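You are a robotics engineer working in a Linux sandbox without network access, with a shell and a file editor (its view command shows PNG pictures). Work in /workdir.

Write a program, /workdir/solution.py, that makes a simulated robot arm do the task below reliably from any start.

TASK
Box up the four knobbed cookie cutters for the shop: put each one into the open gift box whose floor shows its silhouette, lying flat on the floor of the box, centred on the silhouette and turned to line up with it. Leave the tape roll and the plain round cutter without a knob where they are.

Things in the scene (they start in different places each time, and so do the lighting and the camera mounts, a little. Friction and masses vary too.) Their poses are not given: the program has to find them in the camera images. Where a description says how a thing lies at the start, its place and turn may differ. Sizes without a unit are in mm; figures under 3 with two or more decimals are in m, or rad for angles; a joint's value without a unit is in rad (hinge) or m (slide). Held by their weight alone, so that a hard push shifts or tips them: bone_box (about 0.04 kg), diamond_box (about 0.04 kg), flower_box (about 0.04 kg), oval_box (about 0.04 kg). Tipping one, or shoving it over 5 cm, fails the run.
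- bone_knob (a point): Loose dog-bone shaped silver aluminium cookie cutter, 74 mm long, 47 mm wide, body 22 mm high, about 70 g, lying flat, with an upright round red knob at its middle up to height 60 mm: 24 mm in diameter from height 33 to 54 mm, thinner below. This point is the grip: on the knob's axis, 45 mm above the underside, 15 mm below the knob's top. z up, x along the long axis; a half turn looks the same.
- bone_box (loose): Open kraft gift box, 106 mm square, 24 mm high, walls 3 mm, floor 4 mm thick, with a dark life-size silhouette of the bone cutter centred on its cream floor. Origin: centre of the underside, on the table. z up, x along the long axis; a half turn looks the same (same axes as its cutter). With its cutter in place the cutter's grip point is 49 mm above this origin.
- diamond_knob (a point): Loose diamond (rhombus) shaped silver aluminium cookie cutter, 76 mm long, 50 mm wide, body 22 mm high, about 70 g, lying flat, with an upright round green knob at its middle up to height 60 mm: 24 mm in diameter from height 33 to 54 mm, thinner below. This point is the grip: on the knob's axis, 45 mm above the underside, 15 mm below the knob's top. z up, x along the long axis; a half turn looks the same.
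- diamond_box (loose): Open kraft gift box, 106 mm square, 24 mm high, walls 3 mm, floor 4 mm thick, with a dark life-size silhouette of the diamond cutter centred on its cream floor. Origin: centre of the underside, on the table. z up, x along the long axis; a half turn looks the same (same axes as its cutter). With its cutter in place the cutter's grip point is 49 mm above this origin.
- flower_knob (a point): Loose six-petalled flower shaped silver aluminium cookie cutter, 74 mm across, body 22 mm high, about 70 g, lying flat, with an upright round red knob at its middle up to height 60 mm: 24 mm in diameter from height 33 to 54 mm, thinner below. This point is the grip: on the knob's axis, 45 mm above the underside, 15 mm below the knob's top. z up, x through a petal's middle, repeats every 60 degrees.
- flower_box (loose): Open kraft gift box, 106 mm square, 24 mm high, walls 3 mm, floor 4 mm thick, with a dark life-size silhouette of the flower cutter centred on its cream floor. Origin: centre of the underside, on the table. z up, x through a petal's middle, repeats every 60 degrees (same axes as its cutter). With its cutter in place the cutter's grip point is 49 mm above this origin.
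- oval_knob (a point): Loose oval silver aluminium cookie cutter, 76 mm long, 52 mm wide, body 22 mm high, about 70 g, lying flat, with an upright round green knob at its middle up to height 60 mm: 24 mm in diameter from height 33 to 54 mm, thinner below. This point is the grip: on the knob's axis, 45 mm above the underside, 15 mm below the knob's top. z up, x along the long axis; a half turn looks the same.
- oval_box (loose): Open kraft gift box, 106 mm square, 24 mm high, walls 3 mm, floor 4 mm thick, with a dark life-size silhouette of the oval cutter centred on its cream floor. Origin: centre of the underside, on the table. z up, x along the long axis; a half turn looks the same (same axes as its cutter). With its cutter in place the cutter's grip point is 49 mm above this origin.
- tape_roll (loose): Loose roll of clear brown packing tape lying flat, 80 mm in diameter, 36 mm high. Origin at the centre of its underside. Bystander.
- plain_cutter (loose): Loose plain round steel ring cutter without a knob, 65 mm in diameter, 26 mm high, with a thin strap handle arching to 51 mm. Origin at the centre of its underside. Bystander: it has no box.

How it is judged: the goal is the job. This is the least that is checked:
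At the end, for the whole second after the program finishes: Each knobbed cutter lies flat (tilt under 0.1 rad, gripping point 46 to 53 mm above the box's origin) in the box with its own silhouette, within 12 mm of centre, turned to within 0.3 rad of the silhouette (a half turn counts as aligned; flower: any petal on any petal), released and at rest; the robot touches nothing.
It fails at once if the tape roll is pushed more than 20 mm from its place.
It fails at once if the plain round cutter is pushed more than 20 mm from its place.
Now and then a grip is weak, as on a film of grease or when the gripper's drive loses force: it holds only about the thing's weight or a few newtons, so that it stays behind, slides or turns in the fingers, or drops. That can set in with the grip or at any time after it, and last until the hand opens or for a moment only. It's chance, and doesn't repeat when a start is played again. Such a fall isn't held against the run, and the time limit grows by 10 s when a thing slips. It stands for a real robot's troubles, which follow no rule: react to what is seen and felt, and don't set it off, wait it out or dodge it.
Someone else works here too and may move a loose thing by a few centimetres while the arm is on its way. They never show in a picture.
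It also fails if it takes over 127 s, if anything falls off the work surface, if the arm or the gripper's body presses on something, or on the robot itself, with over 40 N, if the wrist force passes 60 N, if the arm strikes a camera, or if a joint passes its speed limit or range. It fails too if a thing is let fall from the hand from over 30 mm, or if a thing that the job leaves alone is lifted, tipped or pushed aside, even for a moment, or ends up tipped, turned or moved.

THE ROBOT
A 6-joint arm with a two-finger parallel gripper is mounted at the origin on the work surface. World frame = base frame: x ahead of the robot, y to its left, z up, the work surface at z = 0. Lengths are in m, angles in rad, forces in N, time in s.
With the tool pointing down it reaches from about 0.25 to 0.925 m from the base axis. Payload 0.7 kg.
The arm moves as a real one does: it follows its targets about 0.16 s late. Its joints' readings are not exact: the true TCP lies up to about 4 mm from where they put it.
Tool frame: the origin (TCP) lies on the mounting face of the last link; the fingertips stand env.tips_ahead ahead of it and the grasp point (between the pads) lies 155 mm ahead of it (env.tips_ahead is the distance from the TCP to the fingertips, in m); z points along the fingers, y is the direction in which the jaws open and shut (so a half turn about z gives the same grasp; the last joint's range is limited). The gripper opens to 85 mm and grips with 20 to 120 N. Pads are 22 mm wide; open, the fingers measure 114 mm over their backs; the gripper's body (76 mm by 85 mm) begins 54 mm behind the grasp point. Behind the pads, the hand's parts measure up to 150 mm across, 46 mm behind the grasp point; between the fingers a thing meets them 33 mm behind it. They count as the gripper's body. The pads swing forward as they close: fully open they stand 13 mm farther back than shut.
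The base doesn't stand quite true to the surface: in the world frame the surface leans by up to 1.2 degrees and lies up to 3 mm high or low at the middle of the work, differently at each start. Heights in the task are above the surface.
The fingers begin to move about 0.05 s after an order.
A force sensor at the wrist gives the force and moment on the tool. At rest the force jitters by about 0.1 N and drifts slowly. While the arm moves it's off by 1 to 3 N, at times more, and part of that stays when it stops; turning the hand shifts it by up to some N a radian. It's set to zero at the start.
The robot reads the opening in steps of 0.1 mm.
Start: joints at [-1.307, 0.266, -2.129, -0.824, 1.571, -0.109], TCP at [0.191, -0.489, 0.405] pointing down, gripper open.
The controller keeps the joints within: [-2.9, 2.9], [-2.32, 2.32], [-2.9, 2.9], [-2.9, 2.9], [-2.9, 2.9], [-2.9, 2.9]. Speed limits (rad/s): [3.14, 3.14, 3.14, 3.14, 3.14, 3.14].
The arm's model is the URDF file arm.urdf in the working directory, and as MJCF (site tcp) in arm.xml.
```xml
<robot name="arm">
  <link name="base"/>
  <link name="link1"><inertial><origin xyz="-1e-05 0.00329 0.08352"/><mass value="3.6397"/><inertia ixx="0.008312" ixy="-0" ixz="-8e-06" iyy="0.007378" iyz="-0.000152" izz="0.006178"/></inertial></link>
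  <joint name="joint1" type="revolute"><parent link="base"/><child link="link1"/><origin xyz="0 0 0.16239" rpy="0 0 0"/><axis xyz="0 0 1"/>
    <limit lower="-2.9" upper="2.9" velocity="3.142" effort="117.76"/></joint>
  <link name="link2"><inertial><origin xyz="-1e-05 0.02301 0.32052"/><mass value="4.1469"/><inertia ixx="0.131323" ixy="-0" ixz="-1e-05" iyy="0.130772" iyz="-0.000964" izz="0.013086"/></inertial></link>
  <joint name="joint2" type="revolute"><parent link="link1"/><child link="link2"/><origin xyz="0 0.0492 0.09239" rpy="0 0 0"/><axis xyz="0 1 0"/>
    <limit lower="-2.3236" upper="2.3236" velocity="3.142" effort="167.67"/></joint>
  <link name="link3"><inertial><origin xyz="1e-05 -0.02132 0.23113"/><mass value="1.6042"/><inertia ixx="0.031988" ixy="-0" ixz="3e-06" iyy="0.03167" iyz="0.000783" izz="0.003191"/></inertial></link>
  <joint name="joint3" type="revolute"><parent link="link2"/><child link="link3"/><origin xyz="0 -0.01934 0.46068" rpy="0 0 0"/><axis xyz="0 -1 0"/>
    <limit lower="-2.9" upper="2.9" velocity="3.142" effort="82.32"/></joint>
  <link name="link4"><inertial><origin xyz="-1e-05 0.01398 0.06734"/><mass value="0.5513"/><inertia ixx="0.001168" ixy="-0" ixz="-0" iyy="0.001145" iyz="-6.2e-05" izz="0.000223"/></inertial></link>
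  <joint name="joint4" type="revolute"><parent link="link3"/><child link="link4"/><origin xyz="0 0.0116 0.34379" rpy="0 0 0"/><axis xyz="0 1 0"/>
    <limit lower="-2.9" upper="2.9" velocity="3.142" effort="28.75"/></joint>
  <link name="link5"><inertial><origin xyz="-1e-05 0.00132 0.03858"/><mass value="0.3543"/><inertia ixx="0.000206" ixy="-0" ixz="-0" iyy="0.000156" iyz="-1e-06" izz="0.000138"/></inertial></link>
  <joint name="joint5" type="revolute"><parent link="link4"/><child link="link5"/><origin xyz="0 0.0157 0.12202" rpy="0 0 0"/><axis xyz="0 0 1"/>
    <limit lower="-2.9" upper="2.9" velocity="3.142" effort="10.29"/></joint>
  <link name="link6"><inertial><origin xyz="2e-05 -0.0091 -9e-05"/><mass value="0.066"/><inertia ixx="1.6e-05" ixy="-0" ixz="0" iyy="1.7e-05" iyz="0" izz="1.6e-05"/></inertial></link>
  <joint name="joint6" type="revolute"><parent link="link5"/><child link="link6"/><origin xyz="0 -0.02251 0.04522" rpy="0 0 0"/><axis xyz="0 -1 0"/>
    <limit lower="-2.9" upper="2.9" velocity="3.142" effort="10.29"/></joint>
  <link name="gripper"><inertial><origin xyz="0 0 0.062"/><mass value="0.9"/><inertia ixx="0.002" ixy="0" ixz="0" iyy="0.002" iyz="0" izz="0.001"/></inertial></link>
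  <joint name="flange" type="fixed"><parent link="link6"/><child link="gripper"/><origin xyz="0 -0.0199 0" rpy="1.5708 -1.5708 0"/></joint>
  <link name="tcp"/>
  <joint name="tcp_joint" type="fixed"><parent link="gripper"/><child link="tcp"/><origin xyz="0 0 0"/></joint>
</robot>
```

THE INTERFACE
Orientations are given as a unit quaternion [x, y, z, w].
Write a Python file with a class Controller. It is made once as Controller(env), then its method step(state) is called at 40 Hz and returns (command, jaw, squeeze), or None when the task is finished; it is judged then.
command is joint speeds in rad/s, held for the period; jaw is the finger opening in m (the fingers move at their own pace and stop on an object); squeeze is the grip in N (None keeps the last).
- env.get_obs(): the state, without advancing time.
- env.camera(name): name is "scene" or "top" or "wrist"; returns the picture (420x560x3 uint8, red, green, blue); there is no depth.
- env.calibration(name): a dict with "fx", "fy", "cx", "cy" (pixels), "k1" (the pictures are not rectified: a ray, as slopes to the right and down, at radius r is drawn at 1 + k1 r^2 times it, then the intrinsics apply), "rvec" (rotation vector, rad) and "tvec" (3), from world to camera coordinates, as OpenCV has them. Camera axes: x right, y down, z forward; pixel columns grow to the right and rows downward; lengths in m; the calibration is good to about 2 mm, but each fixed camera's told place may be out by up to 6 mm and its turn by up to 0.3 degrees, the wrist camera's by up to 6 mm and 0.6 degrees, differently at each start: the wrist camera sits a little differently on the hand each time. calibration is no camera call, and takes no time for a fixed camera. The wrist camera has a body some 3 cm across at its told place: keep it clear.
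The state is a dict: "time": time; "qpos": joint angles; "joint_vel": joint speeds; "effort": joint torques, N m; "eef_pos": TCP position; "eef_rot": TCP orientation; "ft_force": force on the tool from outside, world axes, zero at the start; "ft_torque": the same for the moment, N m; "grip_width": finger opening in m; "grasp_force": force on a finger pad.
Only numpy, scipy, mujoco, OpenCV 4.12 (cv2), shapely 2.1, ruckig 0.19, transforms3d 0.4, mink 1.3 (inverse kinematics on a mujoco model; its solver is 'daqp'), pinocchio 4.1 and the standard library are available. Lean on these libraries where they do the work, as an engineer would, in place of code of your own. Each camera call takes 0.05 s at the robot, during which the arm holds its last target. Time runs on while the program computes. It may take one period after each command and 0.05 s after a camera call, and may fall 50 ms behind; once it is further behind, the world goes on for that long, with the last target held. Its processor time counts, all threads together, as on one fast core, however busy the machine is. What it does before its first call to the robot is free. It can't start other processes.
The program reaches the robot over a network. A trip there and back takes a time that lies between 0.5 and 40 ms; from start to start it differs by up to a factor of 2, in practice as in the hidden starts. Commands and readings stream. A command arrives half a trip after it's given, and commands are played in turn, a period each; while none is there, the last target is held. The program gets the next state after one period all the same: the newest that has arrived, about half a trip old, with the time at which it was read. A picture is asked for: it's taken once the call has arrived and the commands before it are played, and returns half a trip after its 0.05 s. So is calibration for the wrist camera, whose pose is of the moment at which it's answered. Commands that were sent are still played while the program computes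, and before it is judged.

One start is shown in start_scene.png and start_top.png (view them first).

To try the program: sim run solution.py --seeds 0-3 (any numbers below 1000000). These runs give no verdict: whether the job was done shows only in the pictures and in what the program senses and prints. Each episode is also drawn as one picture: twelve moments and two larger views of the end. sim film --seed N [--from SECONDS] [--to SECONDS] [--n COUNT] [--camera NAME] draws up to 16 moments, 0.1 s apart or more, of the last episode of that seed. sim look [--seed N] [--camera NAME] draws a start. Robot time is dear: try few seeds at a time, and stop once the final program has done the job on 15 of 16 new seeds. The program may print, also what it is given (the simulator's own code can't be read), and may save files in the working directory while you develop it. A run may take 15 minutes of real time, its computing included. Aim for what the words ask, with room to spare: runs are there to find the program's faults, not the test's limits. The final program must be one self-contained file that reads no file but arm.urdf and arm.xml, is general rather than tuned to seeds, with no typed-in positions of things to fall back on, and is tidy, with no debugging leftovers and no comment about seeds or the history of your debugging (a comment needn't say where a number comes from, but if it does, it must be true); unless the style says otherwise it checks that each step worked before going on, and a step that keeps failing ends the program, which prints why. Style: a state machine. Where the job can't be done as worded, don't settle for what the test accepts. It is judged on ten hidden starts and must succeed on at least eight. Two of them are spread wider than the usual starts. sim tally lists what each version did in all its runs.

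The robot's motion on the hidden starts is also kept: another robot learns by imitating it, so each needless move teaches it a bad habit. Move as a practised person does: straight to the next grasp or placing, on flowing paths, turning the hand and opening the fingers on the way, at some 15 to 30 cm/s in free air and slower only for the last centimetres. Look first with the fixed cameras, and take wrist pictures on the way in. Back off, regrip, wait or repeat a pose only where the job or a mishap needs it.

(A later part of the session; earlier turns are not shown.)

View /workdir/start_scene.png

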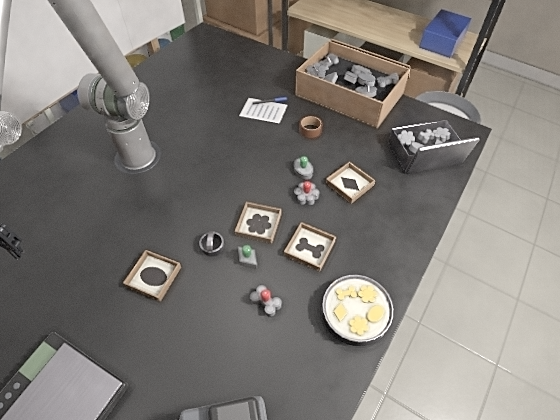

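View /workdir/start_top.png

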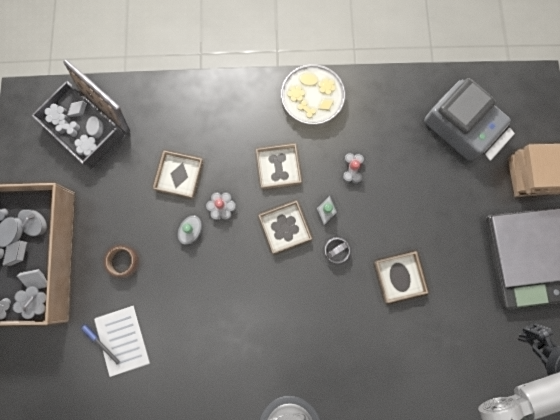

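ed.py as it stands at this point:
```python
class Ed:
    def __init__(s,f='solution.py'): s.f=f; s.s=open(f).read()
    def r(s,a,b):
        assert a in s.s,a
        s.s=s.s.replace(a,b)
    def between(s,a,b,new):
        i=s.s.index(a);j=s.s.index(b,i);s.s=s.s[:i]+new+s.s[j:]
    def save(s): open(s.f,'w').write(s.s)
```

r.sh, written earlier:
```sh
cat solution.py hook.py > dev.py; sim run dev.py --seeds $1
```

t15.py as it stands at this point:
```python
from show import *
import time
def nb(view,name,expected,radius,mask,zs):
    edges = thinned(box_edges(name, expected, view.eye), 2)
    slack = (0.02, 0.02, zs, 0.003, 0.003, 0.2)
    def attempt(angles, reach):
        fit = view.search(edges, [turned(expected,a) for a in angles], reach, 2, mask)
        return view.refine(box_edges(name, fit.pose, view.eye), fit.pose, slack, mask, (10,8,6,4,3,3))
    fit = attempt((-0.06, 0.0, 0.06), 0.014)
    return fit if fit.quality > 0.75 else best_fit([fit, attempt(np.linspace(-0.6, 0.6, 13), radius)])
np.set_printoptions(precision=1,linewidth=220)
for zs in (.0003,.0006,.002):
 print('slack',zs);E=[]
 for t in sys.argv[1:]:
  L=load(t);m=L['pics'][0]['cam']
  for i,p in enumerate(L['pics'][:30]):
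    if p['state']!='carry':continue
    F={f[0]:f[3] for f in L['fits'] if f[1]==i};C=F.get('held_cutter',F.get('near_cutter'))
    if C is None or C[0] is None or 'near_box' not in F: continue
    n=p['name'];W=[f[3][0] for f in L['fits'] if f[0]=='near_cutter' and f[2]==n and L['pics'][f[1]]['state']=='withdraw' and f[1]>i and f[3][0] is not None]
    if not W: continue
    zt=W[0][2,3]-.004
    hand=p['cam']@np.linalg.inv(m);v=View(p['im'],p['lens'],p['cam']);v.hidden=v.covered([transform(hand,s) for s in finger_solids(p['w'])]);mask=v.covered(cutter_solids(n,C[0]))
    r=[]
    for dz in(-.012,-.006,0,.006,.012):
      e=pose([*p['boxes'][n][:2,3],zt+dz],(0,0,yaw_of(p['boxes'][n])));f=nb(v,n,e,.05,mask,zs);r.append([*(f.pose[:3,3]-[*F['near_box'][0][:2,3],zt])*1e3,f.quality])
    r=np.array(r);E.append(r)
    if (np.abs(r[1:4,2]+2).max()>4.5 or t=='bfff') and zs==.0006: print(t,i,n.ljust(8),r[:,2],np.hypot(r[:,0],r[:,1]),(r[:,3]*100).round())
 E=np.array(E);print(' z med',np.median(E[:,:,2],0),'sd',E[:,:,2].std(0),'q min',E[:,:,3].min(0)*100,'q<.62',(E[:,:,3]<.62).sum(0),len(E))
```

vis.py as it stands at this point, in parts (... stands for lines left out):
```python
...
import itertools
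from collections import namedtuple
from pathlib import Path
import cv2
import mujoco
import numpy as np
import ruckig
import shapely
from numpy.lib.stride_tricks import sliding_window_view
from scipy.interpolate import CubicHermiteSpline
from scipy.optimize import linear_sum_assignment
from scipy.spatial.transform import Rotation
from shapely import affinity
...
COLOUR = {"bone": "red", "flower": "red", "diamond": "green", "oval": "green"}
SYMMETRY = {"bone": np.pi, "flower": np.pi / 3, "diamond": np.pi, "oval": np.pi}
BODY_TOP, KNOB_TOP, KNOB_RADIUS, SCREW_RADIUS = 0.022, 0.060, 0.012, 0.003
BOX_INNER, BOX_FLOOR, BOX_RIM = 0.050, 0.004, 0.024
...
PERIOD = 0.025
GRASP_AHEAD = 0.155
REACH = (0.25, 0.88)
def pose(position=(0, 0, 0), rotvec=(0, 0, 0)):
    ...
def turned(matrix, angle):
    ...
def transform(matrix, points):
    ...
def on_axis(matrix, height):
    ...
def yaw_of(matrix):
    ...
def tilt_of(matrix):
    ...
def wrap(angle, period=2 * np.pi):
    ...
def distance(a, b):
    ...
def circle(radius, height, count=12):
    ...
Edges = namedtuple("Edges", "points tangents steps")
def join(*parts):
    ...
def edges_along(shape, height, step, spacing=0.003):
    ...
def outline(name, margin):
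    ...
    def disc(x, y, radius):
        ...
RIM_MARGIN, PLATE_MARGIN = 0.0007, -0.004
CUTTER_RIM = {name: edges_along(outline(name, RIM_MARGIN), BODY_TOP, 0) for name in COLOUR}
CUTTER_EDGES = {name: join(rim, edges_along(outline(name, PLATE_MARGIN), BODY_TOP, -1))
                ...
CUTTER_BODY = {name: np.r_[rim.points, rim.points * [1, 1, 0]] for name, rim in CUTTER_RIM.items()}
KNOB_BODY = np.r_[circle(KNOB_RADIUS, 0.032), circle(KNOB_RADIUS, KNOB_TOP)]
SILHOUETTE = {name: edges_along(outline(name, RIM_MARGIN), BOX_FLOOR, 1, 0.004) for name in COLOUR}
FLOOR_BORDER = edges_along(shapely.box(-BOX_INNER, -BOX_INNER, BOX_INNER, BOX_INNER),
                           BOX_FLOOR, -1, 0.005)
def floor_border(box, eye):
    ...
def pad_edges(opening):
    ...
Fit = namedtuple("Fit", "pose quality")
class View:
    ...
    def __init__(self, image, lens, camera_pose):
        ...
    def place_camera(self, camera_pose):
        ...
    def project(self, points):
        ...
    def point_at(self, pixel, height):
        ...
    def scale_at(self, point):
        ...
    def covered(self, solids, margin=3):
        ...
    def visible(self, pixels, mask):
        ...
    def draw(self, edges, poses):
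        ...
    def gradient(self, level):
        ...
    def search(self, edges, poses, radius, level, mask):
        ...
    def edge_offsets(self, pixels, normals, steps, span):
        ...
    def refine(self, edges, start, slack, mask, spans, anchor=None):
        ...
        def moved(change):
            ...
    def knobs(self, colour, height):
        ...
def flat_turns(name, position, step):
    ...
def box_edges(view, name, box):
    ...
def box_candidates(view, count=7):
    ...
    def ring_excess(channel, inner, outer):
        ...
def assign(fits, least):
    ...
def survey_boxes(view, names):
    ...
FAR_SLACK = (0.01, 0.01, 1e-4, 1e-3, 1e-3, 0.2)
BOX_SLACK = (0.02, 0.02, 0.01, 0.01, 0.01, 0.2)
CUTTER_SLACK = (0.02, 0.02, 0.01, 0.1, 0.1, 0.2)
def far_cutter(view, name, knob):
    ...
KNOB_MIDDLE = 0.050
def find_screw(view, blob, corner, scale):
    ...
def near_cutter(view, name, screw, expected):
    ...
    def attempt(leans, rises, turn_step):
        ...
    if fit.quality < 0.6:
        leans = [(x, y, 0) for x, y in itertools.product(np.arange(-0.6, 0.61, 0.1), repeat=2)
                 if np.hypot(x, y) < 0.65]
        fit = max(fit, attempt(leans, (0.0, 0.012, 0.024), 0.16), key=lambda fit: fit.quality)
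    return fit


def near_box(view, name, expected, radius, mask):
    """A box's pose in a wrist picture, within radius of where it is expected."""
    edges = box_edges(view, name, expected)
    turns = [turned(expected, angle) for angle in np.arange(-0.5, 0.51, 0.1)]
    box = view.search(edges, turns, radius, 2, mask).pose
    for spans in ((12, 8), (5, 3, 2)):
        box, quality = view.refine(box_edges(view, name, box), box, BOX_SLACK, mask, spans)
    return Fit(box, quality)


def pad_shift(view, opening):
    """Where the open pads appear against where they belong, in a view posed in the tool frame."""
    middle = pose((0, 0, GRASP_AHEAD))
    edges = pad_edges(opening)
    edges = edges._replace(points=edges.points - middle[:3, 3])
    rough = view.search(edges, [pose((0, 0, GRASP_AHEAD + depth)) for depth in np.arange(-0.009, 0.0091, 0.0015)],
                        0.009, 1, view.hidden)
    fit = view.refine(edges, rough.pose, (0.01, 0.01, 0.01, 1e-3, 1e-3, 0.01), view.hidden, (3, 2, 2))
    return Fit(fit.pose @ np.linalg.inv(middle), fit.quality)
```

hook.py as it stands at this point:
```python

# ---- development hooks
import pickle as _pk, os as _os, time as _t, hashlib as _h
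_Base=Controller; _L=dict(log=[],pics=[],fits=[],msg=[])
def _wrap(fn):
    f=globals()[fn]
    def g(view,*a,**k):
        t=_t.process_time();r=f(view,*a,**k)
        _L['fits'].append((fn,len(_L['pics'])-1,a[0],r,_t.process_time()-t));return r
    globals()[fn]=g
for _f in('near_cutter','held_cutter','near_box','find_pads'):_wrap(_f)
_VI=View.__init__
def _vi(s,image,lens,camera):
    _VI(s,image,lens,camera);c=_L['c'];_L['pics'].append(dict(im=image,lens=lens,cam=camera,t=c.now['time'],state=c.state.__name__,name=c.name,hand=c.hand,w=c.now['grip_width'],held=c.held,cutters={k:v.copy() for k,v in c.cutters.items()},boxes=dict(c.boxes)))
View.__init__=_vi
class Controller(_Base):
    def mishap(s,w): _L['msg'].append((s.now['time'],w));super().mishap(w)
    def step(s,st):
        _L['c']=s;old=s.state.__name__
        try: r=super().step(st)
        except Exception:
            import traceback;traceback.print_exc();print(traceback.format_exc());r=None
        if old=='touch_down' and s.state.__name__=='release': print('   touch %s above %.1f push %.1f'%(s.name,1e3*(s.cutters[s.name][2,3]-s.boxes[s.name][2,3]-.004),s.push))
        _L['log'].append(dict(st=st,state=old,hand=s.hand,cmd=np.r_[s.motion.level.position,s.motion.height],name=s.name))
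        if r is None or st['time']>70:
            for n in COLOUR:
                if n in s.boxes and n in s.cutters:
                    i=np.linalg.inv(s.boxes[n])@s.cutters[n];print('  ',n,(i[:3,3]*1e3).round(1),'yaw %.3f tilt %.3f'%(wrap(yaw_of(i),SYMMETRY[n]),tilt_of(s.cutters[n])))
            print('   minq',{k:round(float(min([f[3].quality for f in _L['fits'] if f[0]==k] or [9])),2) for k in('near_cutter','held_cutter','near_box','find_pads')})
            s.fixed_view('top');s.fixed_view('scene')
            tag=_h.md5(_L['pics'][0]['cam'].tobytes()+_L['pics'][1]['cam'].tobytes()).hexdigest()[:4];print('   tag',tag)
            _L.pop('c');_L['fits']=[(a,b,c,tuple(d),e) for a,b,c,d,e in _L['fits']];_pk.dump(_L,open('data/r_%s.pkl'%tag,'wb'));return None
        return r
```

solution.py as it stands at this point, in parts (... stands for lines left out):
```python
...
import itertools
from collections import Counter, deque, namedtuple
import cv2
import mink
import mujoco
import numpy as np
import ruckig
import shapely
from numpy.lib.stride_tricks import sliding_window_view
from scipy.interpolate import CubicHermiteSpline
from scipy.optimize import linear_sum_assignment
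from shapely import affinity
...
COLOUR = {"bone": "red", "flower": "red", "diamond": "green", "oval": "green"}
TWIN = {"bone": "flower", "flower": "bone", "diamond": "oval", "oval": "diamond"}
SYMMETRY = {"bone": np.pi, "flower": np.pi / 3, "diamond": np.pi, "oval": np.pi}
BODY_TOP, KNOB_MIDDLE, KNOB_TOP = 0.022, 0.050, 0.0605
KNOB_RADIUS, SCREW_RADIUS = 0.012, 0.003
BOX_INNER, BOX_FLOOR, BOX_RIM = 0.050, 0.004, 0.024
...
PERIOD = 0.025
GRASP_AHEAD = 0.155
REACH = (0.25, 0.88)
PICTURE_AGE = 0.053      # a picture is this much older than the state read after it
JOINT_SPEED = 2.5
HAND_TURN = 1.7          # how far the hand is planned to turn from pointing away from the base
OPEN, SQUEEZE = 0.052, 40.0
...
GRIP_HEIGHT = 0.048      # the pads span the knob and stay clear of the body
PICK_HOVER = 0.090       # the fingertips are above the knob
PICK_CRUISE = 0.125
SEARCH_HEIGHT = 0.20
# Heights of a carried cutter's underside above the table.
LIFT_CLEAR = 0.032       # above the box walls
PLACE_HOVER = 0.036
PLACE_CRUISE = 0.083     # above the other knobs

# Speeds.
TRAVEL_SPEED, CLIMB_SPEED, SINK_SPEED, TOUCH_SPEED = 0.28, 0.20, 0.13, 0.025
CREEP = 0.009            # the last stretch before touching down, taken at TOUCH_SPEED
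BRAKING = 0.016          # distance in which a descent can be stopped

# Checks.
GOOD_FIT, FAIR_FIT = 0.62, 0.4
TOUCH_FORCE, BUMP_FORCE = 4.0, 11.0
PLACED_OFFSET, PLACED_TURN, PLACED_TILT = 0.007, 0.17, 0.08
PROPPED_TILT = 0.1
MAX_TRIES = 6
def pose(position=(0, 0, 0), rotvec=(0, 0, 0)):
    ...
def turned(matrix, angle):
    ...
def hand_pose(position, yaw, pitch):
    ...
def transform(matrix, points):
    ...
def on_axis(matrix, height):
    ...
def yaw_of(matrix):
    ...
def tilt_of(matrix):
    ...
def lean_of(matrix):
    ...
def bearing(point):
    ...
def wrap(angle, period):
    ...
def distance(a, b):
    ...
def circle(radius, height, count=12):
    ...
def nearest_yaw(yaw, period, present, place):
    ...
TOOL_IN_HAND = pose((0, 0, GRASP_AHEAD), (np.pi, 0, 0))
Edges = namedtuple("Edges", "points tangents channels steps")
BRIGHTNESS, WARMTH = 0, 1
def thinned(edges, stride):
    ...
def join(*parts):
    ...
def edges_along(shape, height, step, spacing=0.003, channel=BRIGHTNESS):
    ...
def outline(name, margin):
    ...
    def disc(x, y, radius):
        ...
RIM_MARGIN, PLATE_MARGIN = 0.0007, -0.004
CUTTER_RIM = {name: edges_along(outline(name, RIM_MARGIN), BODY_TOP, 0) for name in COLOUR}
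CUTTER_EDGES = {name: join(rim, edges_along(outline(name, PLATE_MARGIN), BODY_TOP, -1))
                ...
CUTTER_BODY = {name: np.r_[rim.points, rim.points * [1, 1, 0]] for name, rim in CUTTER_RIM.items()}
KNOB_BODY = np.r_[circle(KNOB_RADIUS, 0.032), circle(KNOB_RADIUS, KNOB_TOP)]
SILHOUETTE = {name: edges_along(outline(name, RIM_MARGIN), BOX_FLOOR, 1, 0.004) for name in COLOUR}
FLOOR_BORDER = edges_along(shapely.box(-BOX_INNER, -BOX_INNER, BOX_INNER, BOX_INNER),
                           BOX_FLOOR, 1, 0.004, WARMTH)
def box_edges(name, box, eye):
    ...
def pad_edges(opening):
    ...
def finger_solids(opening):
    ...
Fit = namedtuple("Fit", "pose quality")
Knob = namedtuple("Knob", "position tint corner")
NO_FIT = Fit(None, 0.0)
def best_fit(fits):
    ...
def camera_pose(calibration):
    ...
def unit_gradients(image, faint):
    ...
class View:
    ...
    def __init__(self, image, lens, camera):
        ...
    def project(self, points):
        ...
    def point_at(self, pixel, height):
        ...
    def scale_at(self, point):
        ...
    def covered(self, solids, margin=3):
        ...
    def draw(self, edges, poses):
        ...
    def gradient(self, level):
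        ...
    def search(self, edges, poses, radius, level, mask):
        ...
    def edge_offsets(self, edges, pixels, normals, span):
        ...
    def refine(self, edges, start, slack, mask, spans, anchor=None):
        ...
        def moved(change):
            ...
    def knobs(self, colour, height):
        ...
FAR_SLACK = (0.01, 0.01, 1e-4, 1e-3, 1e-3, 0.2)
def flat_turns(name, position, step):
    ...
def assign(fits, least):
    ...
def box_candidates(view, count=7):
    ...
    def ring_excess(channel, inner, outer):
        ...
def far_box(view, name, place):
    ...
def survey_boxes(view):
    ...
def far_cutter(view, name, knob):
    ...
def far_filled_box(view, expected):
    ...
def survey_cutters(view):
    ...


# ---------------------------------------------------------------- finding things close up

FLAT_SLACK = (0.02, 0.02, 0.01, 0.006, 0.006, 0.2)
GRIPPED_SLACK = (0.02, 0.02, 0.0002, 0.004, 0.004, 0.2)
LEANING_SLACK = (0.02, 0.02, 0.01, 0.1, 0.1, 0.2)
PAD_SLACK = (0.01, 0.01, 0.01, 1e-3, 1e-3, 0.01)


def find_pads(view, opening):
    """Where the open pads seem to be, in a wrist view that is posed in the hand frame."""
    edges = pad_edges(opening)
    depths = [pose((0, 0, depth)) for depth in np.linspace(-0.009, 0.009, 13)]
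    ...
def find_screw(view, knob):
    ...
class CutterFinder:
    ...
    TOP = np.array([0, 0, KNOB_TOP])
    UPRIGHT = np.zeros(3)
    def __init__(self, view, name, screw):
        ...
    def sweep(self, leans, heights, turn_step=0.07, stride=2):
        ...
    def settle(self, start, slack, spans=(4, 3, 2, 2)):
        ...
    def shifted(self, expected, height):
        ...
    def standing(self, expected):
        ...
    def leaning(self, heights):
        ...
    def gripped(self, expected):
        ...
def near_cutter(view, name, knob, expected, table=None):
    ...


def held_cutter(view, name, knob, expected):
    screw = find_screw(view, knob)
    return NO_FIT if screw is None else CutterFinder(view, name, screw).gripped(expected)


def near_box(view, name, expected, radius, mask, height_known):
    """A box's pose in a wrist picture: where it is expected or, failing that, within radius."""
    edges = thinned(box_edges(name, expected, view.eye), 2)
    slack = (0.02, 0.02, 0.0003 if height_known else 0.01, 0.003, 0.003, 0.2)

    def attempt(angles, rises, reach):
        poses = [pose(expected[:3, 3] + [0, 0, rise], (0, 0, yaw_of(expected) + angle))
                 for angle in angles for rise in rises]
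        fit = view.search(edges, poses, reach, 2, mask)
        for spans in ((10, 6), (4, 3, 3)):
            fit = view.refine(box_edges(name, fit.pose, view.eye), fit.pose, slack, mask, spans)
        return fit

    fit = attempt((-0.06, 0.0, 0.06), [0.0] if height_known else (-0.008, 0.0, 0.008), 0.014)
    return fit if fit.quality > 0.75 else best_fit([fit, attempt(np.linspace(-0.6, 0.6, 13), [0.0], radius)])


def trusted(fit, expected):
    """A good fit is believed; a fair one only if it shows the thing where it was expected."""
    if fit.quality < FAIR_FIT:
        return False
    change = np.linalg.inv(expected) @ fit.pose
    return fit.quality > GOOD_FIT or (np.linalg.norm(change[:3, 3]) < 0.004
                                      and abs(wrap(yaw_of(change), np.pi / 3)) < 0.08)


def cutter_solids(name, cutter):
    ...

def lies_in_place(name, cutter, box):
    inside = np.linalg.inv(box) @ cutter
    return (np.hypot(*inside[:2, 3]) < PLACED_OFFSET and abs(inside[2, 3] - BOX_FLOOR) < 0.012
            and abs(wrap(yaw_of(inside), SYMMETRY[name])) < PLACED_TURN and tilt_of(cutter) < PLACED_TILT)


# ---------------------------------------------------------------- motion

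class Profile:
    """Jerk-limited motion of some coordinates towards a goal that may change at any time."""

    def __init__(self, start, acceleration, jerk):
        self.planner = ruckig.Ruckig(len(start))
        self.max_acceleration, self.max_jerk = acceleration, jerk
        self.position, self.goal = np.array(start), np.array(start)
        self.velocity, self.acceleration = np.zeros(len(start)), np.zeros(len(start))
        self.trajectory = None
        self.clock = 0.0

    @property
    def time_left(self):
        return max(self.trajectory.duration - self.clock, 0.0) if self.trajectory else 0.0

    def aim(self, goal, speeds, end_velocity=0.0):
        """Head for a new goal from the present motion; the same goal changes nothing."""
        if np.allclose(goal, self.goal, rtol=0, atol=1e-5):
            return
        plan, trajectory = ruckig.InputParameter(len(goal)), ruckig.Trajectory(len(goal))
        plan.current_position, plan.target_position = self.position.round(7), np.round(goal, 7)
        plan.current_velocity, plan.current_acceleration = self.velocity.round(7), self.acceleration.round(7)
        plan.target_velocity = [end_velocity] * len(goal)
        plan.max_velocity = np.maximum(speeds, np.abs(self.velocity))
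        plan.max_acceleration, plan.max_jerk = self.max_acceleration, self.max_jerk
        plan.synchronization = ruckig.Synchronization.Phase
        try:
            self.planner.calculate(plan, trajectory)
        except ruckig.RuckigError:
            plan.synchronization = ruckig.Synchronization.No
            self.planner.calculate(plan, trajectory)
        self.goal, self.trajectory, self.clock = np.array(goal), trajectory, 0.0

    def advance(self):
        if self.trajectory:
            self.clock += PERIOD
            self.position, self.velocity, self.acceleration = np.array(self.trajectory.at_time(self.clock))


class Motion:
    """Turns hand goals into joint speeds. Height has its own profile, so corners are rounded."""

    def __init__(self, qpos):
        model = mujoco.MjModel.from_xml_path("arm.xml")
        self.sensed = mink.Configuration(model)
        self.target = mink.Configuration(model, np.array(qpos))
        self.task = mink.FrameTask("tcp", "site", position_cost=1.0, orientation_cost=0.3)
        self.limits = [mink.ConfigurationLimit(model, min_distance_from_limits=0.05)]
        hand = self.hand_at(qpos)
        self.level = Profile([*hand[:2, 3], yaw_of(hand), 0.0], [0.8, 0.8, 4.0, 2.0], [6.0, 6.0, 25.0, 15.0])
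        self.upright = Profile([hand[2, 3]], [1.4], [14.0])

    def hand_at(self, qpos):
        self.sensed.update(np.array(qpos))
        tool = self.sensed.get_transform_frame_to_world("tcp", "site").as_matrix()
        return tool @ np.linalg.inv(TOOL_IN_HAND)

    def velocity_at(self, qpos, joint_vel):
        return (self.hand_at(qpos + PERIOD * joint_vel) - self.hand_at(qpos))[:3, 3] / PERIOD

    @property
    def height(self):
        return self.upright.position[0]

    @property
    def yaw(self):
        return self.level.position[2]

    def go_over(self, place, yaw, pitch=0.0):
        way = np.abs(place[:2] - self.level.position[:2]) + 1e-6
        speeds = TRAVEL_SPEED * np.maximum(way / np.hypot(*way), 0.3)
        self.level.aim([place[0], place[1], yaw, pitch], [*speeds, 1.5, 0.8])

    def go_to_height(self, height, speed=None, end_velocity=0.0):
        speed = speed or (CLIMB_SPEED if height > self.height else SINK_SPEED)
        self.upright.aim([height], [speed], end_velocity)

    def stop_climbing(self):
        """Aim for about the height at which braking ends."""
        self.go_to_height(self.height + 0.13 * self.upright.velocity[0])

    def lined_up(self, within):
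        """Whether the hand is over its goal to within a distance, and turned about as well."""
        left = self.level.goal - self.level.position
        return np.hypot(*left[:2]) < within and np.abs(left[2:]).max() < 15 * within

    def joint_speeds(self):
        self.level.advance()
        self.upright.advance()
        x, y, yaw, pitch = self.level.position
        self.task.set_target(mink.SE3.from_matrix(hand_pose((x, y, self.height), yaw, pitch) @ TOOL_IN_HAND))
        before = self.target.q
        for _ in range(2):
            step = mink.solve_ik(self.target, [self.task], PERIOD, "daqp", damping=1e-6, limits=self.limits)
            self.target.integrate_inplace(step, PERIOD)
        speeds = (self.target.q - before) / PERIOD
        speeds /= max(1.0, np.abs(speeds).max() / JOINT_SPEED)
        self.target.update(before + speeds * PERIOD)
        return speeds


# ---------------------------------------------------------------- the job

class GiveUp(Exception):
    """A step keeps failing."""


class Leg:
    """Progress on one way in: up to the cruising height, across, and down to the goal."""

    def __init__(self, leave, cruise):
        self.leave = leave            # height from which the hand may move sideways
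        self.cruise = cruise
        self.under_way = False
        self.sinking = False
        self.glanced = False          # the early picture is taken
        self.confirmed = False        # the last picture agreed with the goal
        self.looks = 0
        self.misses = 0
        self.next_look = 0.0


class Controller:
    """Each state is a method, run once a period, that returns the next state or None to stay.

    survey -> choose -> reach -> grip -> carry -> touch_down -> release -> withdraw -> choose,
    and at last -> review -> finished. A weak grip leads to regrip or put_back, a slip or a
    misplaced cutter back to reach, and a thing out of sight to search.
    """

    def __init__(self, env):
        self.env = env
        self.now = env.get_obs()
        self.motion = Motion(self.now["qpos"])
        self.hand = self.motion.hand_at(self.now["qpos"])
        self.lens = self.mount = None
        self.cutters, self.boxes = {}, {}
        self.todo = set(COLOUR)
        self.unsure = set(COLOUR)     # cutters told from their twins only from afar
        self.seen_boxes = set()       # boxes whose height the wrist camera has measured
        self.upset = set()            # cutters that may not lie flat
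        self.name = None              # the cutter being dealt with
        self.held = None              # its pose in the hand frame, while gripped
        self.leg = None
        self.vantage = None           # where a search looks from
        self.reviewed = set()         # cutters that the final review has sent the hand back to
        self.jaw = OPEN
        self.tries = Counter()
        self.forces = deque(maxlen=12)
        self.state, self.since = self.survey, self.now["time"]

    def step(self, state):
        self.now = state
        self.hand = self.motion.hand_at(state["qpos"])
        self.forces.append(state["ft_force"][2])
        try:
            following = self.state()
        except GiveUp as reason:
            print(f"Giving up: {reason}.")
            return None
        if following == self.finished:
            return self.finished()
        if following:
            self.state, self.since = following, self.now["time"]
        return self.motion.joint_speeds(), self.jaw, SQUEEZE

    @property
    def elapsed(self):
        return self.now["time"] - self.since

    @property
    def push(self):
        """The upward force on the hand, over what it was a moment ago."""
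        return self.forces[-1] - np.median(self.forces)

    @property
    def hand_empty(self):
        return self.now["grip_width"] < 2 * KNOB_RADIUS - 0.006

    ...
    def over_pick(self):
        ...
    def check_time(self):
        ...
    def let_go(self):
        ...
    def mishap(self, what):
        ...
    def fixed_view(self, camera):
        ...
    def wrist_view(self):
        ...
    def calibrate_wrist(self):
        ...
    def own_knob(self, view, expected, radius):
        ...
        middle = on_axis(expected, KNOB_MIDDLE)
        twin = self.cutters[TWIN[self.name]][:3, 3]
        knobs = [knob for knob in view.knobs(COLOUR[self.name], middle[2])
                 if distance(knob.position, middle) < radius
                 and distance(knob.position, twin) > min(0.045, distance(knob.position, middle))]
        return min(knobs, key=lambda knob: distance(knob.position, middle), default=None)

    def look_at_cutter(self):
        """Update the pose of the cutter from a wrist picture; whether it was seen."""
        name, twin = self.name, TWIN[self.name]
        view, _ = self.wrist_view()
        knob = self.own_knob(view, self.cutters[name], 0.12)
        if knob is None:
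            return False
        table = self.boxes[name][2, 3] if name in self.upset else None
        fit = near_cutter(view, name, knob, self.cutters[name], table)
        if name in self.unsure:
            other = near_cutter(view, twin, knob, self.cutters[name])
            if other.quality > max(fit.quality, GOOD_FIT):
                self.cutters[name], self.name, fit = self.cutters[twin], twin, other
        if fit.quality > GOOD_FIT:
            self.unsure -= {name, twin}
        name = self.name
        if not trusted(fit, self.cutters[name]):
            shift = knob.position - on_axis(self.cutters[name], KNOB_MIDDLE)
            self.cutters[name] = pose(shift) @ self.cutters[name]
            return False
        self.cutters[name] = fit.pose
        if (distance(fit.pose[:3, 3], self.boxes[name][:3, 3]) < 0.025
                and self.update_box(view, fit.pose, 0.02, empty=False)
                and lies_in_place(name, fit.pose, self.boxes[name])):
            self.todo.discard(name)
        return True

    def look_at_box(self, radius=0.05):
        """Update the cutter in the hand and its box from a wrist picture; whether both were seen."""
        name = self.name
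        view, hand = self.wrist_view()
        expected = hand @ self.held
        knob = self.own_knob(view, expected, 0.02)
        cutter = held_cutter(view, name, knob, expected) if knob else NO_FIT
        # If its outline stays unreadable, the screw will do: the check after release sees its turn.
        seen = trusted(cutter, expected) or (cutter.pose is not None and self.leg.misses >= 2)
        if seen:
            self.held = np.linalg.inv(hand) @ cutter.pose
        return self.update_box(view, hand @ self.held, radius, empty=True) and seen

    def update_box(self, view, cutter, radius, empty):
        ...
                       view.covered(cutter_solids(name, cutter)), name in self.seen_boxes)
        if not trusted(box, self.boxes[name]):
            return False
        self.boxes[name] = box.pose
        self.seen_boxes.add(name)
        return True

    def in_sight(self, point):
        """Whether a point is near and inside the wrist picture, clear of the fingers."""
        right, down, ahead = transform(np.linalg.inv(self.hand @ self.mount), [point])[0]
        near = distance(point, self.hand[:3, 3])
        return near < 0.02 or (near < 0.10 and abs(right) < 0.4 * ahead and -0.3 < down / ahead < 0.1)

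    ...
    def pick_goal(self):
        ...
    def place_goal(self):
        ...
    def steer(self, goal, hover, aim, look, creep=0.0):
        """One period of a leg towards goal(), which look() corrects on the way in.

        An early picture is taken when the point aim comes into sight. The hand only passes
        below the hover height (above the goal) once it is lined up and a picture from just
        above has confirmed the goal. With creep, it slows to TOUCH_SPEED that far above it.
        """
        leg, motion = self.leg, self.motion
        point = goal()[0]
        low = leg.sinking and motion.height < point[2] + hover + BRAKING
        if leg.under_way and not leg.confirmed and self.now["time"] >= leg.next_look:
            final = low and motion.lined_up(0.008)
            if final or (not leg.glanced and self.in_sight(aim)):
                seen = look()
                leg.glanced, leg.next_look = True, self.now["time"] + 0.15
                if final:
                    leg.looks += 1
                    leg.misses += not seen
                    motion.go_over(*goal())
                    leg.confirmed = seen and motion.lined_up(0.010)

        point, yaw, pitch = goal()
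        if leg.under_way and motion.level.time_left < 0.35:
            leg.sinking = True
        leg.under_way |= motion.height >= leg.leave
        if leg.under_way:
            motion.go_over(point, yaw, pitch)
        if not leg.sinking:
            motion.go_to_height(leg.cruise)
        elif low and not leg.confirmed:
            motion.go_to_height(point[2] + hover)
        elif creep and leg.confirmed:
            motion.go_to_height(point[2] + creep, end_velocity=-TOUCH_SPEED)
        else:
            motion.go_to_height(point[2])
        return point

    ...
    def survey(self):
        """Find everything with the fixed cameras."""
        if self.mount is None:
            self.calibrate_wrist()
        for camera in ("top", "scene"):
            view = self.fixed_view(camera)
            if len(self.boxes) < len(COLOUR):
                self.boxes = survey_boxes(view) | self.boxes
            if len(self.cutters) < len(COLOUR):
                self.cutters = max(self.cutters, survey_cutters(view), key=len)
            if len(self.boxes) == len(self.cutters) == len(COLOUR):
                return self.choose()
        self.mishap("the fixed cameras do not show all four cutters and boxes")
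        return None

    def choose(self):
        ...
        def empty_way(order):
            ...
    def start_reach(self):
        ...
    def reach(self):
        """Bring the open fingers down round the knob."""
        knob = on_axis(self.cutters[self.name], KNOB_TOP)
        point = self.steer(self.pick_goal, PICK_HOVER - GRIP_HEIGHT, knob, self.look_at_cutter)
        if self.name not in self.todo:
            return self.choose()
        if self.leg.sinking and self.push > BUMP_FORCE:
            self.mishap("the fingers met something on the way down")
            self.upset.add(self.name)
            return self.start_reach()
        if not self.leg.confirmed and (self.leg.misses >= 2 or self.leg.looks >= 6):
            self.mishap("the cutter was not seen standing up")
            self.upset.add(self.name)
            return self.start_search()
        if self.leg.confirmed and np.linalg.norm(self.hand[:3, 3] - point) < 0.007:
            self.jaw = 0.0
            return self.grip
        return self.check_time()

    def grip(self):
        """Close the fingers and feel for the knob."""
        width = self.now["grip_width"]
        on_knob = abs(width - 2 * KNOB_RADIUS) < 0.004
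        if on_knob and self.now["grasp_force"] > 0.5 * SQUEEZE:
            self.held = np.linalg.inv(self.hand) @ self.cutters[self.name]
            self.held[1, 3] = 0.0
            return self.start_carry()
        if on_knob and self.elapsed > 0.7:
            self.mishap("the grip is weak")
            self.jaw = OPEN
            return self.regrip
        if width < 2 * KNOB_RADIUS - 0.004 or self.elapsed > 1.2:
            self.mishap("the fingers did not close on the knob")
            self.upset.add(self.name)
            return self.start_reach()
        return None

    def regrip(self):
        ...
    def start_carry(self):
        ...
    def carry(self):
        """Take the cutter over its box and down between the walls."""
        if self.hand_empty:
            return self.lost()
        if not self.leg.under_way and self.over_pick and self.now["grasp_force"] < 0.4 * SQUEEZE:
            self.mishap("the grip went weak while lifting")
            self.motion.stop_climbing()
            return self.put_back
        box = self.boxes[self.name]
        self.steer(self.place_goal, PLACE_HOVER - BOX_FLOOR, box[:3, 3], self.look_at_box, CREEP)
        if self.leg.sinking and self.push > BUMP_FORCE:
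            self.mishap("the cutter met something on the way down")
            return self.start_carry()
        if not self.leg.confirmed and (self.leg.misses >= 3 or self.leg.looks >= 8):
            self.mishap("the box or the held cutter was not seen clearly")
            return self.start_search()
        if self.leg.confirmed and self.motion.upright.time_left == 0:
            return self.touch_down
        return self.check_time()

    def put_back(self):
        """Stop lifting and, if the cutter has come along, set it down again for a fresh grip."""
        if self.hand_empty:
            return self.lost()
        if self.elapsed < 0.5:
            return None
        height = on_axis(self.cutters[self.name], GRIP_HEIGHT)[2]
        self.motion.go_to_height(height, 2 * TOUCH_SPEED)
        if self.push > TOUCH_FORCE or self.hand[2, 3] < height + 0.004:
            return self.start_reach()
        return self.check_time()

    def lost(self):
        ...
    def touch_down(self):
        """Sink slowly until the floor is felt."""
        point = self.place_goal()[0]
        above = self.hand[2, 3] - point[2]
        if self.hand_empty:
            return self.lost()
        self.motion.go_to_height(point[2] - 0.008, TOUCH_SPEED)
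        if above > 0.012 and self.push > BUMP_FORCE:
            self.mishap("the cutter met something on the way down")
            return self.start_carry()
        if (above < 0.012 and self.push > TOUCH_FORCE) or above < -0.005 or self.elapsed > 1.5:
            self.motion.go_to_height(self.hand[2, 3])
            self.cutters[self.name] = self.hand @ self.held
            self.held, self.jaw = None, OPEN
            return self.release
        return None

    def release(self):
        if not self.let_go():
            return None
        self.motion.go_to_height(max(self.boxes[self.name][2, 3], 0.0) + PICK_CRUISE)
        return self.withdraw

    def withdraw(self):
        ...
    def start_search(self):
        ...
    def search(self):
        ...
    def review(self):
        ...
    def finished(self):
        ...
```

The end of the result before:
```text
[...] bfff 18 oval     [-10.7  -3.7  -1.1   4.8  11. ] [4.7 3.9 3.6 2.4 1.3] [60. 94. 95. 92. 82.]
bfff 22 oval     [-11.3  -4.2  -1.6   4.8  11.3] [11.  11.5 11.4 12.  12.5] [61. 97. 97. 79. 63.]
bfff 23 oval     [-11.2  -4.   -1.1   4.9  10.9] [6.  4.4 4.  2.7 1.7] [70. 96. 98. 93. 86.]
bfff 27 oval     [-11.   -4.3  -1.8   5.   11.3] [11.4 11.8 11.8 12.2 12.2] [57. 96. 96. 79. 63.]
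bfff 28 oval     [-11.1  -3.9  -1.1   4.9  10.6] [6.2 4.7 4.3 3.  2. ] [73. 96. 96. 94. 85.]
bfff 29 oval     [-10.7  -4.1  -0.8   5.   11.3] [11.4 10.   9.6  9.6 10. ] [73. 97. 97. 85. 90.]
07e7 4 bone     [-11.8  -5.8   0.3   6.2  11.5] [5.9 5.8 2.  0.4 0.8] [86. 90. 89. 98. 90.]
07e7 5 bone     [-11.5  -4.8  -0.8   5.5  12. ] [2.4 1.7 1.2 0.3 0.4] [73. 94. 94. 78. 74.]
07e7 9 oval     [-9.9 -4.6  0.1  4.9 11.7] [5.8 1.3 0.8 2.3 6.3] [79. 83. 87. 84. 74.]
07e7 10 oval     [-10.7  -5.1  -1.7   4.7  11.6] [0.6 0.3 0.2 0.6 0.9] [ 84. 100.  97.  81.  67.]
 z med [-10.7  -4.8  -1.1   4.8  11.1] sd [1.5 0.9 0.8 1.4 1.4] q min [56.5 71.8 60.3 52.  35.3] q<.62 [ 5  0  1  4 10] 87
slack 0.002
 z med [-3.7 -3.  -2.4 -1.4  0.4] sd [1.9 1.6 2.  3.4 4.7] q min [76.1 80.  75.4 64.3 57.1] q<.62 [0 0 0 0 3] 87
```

```bash
cd /workdir && cp solution.py sol_v14.py && sed -i 's/for zs in (.0003,.0006,.002)/for zs in (.0012,.002)/; s/if (np.abs(r\[1:4,2\]+2).max()>4.5 or t==.bfff.) and zs==.0006/if np.abs(r[:3,2]+2).max()>6/' t15.py && python3 t15.py 3c14 8a36 635f fa24 b562 d9a4 211e 61be aa27 bfff 07e7 | awk '/slack|med/||/bfff|07e7/||1' | tail -60
```

```text
slack 0.0012
635f 8 oval     [-9.5 -3.8  0.3  6.7 11.5] [5.8 3.5 1.9 0.8 2.8] [68. 76. 86. 84. 84.]
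fa24 4 bone     [-9.3 -6.  -2.   3.7 10.6] [1.  0.3 1.9 4.3 7.2] [79. 83. 72. 78. 72.]
b562 8 bone     [-8.5 -4.5 -1.8  2.1  7.5] [1.8 0.4 0.7 2.2 4.3] [92. 98. 98. 92. 77.]
b562 13 oval     [-9.2 -3.1 -1.   2.2 10.5] [1.5 0.4 0.1 0.9 2.4] [74. 92. 94. 84. 85.]
b562 18 diamond  [-9.2 -7.2 -3.4  4.4 11.1] [0.3 3.4 1.3 6.4 7.9] [93. 84. 82. 84. 78.]
b562 19 diamond  [-9.5 -8.5 -7.3 -0.6  9.2] [0.3 0.1 0.2 1.7 4.3] [95. 96. 98. 80. 52.]
211e 3 diamond  [-8.3 -6.3 -4.3 -0.5  3.7] [1.  0.3 0.6 1.7 3.9] [87. 94. 96. 72. 80.]
211e 7 flower   [-8.4 -4.7 -1.4  4.2 10.9] [2.2 0.7 0.7 2.6 4.8] [87. 92. 92. 82. 81.]
211e 12 oval     [-10.   -4.   -1.5   4.7  11.1] [1.9 0.4 0.3 1.8 3.5] [83. 98. 96. 80. 89.]
61be 8 bone     [-9.8 -4.8 -0.2  3.8 10.9] [3.3 1.5 0.3 1.8 4.7] [88. 96. 96. 96. 86.]
61be 9 bone     [-10.6  -3.7  -1.8   3.6   9.6] [1.9 0.4 0.1 1.  2.4] [84. 93. 93. 80. 87.]
aa27 4 bone     [-10.4  -4.1   0.4   4.5  10.4] [1.6 0.7 0.1 0.8 1.8] [81. 82. 87. 86. 83.]
aa27 12 diamond  [-8.9 -4.3 -2.8 -1.5  1.4] [1.9 0.7 0.1 0.5 1.2] [72. 89. 99. 89. 91.]
bfff 3 flower   [-10.   -4.3   1.3   7.1  12.6] [11.2  8.8  4.7  2.2  0.2] [97. 95. 58. 77. 80.]
bfff 12 oval     [-11.8  -5.7   0.3   6.3  12.2] [7.4 5.7 4.1 2.4 0.8] [82. 82. 82. 88. 93.]
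07e7 4 bone     [-11.2  -4.8   1.4   6.7  10.5] [5.5 5.1 1.5 0.3 0.5] [84. 90. 91. 98. 93.]
 z med [-5.7 -3.6 -2.  -0.2  6. ] sd [2.2 1.4 1.5 2.8 4.1] q min [68.1 76.1 57.9 60.  50. ] q<.62 [0 0 1 1 4] 87
slack 0.002
fa24 4 bone     [-8.  -6.1 -4.2 -1.3  4.8] [0.5 0.3 0.9 2.2 4.8] [78. 83. 79. 71. 75.]
b562 18 diamond  [-8.2 -7.7 -6.2  2.7  5.5] [0.1 3.2 0.5 5.8 6.6] [91. 84. 91. 86. 84.]
b562 19 diamond  [-9.2 -8.8 -8.4 -7.8  4.9] [0.2 0.2 0.  0.1 3.4] [96. 96. 96. 96. 61.]
bfff 12 oval     [-11.6  -5.    0.8   6.8  12.6] [7.3 5.5 4.  2.3 0.7] [82. 82. 82. 88. 91.]
 z med [-3.7 -3.  -2.4 -1.4  0.4] sd [1.9 1.6 2.  3.4 4.7] q min [76.1 80.  75.4 64.3 57.1] q<.62 [0 0 0 0 3] 87
```

```bash
cd /workdir && cat > e30.py <<'E'
from ed import Ed
e=Ed()
e.r('''CREEP = 0.009            # the last stretch before touching down, taken at TOUCH_SPEED
''','''CREEP = 0.011            # the last stretch before touching down, taken at TOUCH_SPEED
WARY_CREEP = 0.026       # the same when the cutter may hang lower than it seems
STEADY_SPEED = 0.07      # faster sideways than this, a close wrist picture may be blurred
''')
e.r('''PAD_SLACK = (''','''BOX_SLACK = (0.02, 0.02, 0.0015, 0.003, 0.003, 0.2)
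PAD_SLACK = (''')
e.between('def near_box(','def trusted(','''def near_box(view, name, expected, radius, mask):
    """A box's pose in a wrist picture: where it is expected or, failing that, within radius."""
    edges = thinned(box_edges(name, expected, view.eye), 2)

    def attempt(angles, reach):
        poses = [pose(expected[:3, 3], (0, 0, yaw_of(expected) + angle)) for angle in angles]
        rough = view.search(edges, poses, reach, 2, mask).pose
        return view.refine(box_edges(name, rough, view.eye), rough, BOX_SLACK, mask, (10, 8, 6, 4, 3, 3))

    fit = attempt((-0.06, 0.0, 0.06), 0.014)
    return fit if fit.quality > 0.75 else best_fit([fit, attempt(np.linspace(-0.6, 0.6, 13), radius)])


''')
e.between('''    return (np.hypot(*inside[:2, 3]) < PLACED_OFFSET''','# ---------------------------------------------------------------- motion','''    return (np.hypot(*inside[:2, 3]) < PLACED_OFFSET and tilt_of(cutter) < PLACED_TILT
            and abs(wrap(yaw_of(inside), SYMMETRY[name])) < PLACED_TURN)


class Table:
    """The work surface as the arm finds it: a leaning plane, learnt from measured heights."""

    def __init__(self, middle):
        self.middle = middle
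        self.plane = np.zeros(3)
        self.covariance = np.diag(np.square([0.004, 0.012, 0.012]))

    def terms(self, point):
        return np.r_[1, point[:2] - self.middle[:2]]

    def height(self, point):
        return self.terms(point) @ self.plane

    def measure(self, point, error):
        """Kalman update with a point of the surface; a wild one is reined in."""
        terms = self.terms(point)
        variance = terms @ self.covariance @ terms + error ** 2
        gain = self.covariance @ terms / variance
        limit = 2 * np.sqrt(variance)
        self.plane += gain * np.clip(point[2] - self.height(point), -limit, limit)
        self.covariance -= np.outer(gain, terms @ self.covariance)


''')
e.r('''        self.lens = self.mount = None
''','''        self.lens = self.mount = self.table = None
''')
e.r('''        self.seen_boxes = set()       # boxes whose height the wrist camera has measured
''','')
e.r('''        self.leg = None
''','''        self.wary = False             # whether it may hang lower than that
        self.leg = None
''')
e.r('''    @property
    def hand_empty(self):''','''    @property
    def sideways_speed(self):
        return np.hypot(*self.motion.velocity_at(self.now["qpos"], self.now["joint_vel"])[:2])

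    @property
    def hand_empty(self):''')
e.r('''    def look_at_cutter(self):''','''    def learn_height(self, point, speed):
        """Take in a point of the table, seen at some speed, and stand the things on the new plane."""
        self.table.measure(point, 0.002 + 0.03 * speed)
        for thing in [*self.boxes.values(), *(self.cutters[name] for name in self.todo - self.upset)]:
            thing[2, 3] = self.table.height(thing[:3, 3])

    def grounded(self, view, cutter, floor, speed):
        """A flat cutter's fitted pose, slid along the line of sight to near the height of its floor."""
        self.learn_height(cutter[:3, 3] - [0, 0, floor], speed)
        above = cutter[2, 3] - floor - self.table.height(cutter[:3, 3])
        top = on_axis(cutter, KNOB_TOP)
        height = top[2] - above + np.clip(above, -0.003, 0.003)
        return pose(view.point_at(view.project(top), height) - top) @ cutter

    def look_at_cutter(self):''')
e.r('''        name, twin = self.name, TWIN[self.name]
        view, _ = self.wrist_view()''','''        name, twin, speed = self.name, TWIN[self.name], self.sideways_speed
        view, _ = self.wrist_view()''')
e.between('''        self.cutters[name] = fit.pose
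        if (distance''','''    def look_at_box(''','''        cutter = fit.pose
        boxed = distance(cutter[:3, 3], self.boxes[name][:3, 3]) < 0.025
        if name not in self.upset and tilt_of(cutter) < PROPPED_TILT:
            cutter = self.grounded(view, cutter, BOX_FLOOR if boxed else 0.0, speed)
        self.cutters[name] = cutter
        if (boxed and self.update_box(view, cutter, 0.02, empty=False)
                and lies_in_place(name, cutter, self.boxes[name])):
            self.todo.discard(name)
        return True

''')
e.r('''        name = self.name
        view, hand = self.wrist_view()
        expected = hand @ self.held''','''        name, speed = self.name, self.sideways_speed
        view, hand = self.wrist_view()
        expected = hand @ self.held''')
e.between('''        return self.update_box(view, hand @ self.held, radius''','''    def in_sight(''','''            self.wary |= cutter.quality < FAIR_FIT + 0.15
        if not self.update_box(view, hand @ self.held, radius, empty=True):
            return False
        self.learn_height(self.boxes[name][:3, 3].copy(), speed)
        return seen

    def update_box(self, view, cutter, radius, empty):
        """Fit the cutter's box to what the cutter leaves in view; whether that worked."""
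        name = self.name
        mask = view.covered(cutter_solids(name, cutter))
        box = near_box(view, name if empty else None, self.boxes[name], radius, mask)
        if not trusted(box, self.boxes[name]):
            return False
        self.boxes[name] = box.pose
        return True

''')
e.r('''            final = low and motion.lined_up(0.008)
''','''            final = low and motion.lined_up(0.008) and self.sideways_speed < STEADY_SPEED
''')
e.r('motion.level.time_left < 0.35','motion.level.time_left < 0.26')
e.r('''                return self.choose()
        self.mishap("the fixed''','''                self.table = Table(np.mean([box[:3, 3] for box in self.boxes.values()], axis=0))
                return self.choose()
        self.mishap("the fixed''')
e.r('''            self.held[1, 3] = 0.0
''','''            self.held[1, 3] = 0.0
            self.wary = False
''')
e.r('''        self.steer(self.place_goal, PLACE_HOVER - BOX_FLOOR, box[:3, 3], self.look_at_box, CREEP)
        if self.leg.sinking and self.push > BUMP_FORCE:
            self.mishap("the cutter met something on the way down")
            return self.start_carry()
''','''        creep = WARY_CREEP if self.wary else CREEP
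        self.steer(self.place_goal, PLACE_HOVER - BOX_FLOOR, box[:3, 3], self.look_at_box, creep)
        if self.leg.sinking and self.push > BUMP_FORCE:
            return self.bumped()
''')
e.r('''    def put_back(self):''','''    def bumped(self):
        """Rise for another look, and come down slowly the next time."""
        self.mishap("the cutter met something on the way down")
        self.wary = True
        return self.start_carry()

    def put_back(self):''')
e.between('''        self.motion.go_to_height(point[2] - 0.008, TOUCH_SPEED)''','''    def release(self):''','''        self.motion.go_to_height(point[2] - 0.015, TOUCH_SPEED)
        early = above > 0.014
        touched = self.push > (BUMP_FORCE if early else TOUCH_FORCE)
        if touched and early and not self.wary:
            return self.bumped()
        if touched or above < -0.012 or self.elapsed > 3.0:
            self.motion.go_to_height(self.hand[2, 3])
            self.cutters[self.name] = pose((0, 0, -above)) @ self.hand @ self.held
            self.held, self.jaw = None, OPEN
            return self.release
        return None

''')
e.save()
E
python3 e30.py && python3 - <<'E'
s=open('/workdir/hook.py').read()
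s=s.replace("boxes=dict(c.boxes)","boxes={k:v.copy() for k,v in c.boxes.items()}")
s=s.replace("1e3*(s.cutters[s.name][2,3]-s.boxes[s.name][2,3]-.004)","1e3*((s.hand@hh)[2,3]-s.boxes[s.name][2,3]-.004)").replace("old=s.state.__name__\n","old=s.state.__name__;hh=s.held\n")
s=s.replace("push %.1f'%(","push %.1f wary %d'%(").replace(",s.push))",",s.push,s.wary))")
open('/workdir/hook.py','w').write(s)
E
grep -n "learn_height\|wary" solution.py; sh r.sh 1002,1007
```

```text
807:        self.wary = False             # whether it may hang lower than that
905:    def learn_height(self, point, speed):
913:        self.learn_height(cutter[:3, 3] - [0, 0, floor], speed)
960:            self.wary |= cutter.quality < FAIR_FIT + 0.15
963:        self.learn_height(self.boxes[name][:3, 3].copy(), speed)
1107:            self.wary = False
1142:        creep = WARY_CREEP if self.wary else CREEP
1156:        self.wary = True
1193:        if touched and early and not self.wary:
seed 1002: ran (27.58 s, 0.13 s of it while the program computed)
  peaks (forces smoothed over 0.04 s; joint_speed as a share of its limit): {'wrist_N': 19.76, 'joint_speed': 0.49}
  printed:
       touch bone above -0.8 push 5.7 wary 0
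       touch oval above 0.8 push 6.4 wary 0
       touch diamond above 3.8 push 14.3 wary 0
       touch flower above 1.2 push 11.9 wary 0
    26.1 s: all four cutters were seen in place.
       bone [-0.2 -1.3  3.8] yaw -0.010 tilt 0.006
       flower [-0.2 -0.5  5.2] yaw -0.002 tilt 0.009
       diamond [-0.  -0.5  6.1] yaw 0.003 tilt 0.003
       oval [ 0.5 -0.4  4.8] yaw -0.004 tilt 0.013
       minq {'near_cutter': 0.23, 'held_cutter': 0.72, 'near_box': 0.88, 'find_pads': 0.81}
       tag 07e7
seed 1007: ran (28.58 s, 0.12 s of it while the program computed)
  peaks (forces smoothed over 0.04 s; joint_speed as a share of its limit): {'wrist_N': 22.34, 'joint_speed': 0.31}; upsets: ['bone_cutter was moved 19 mm at 16.4 s']
  printed:
       touch flower above -0.6 push 17.7 wary 0
       touch diamond above 0.2 push 14.2 wary 0
       touch oval above -3.8 push 6.6 wary 0
       touch bone above 0.4 push 18.7 wary 0
    27.1 s: all four cutters were seen in place.
       bone [-0.7 -0.1  6.4] yaw 0.003 tilt 0.009
       flower [ 1.1 -1.   4.2] yaw 0.009 tilt 0.008
       diamond [-0.3 -0.6  4.4] yaw 0.009 tilt 0.006
       oval [0.8 1.3 3.2] yaw -0.019 tilt 0.007
       minq {'near_cutter': 0.36, 'held_cutter': 0.79, 'near_box': 0.63, 'find_pads': 0.83}
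       tag bfff
seed 1002 drawn, picture: /workdir/pics/film_45_1002.png
seed 1007 drawn, picture: /workdir/pics/film_45_1007.png
2 run
```

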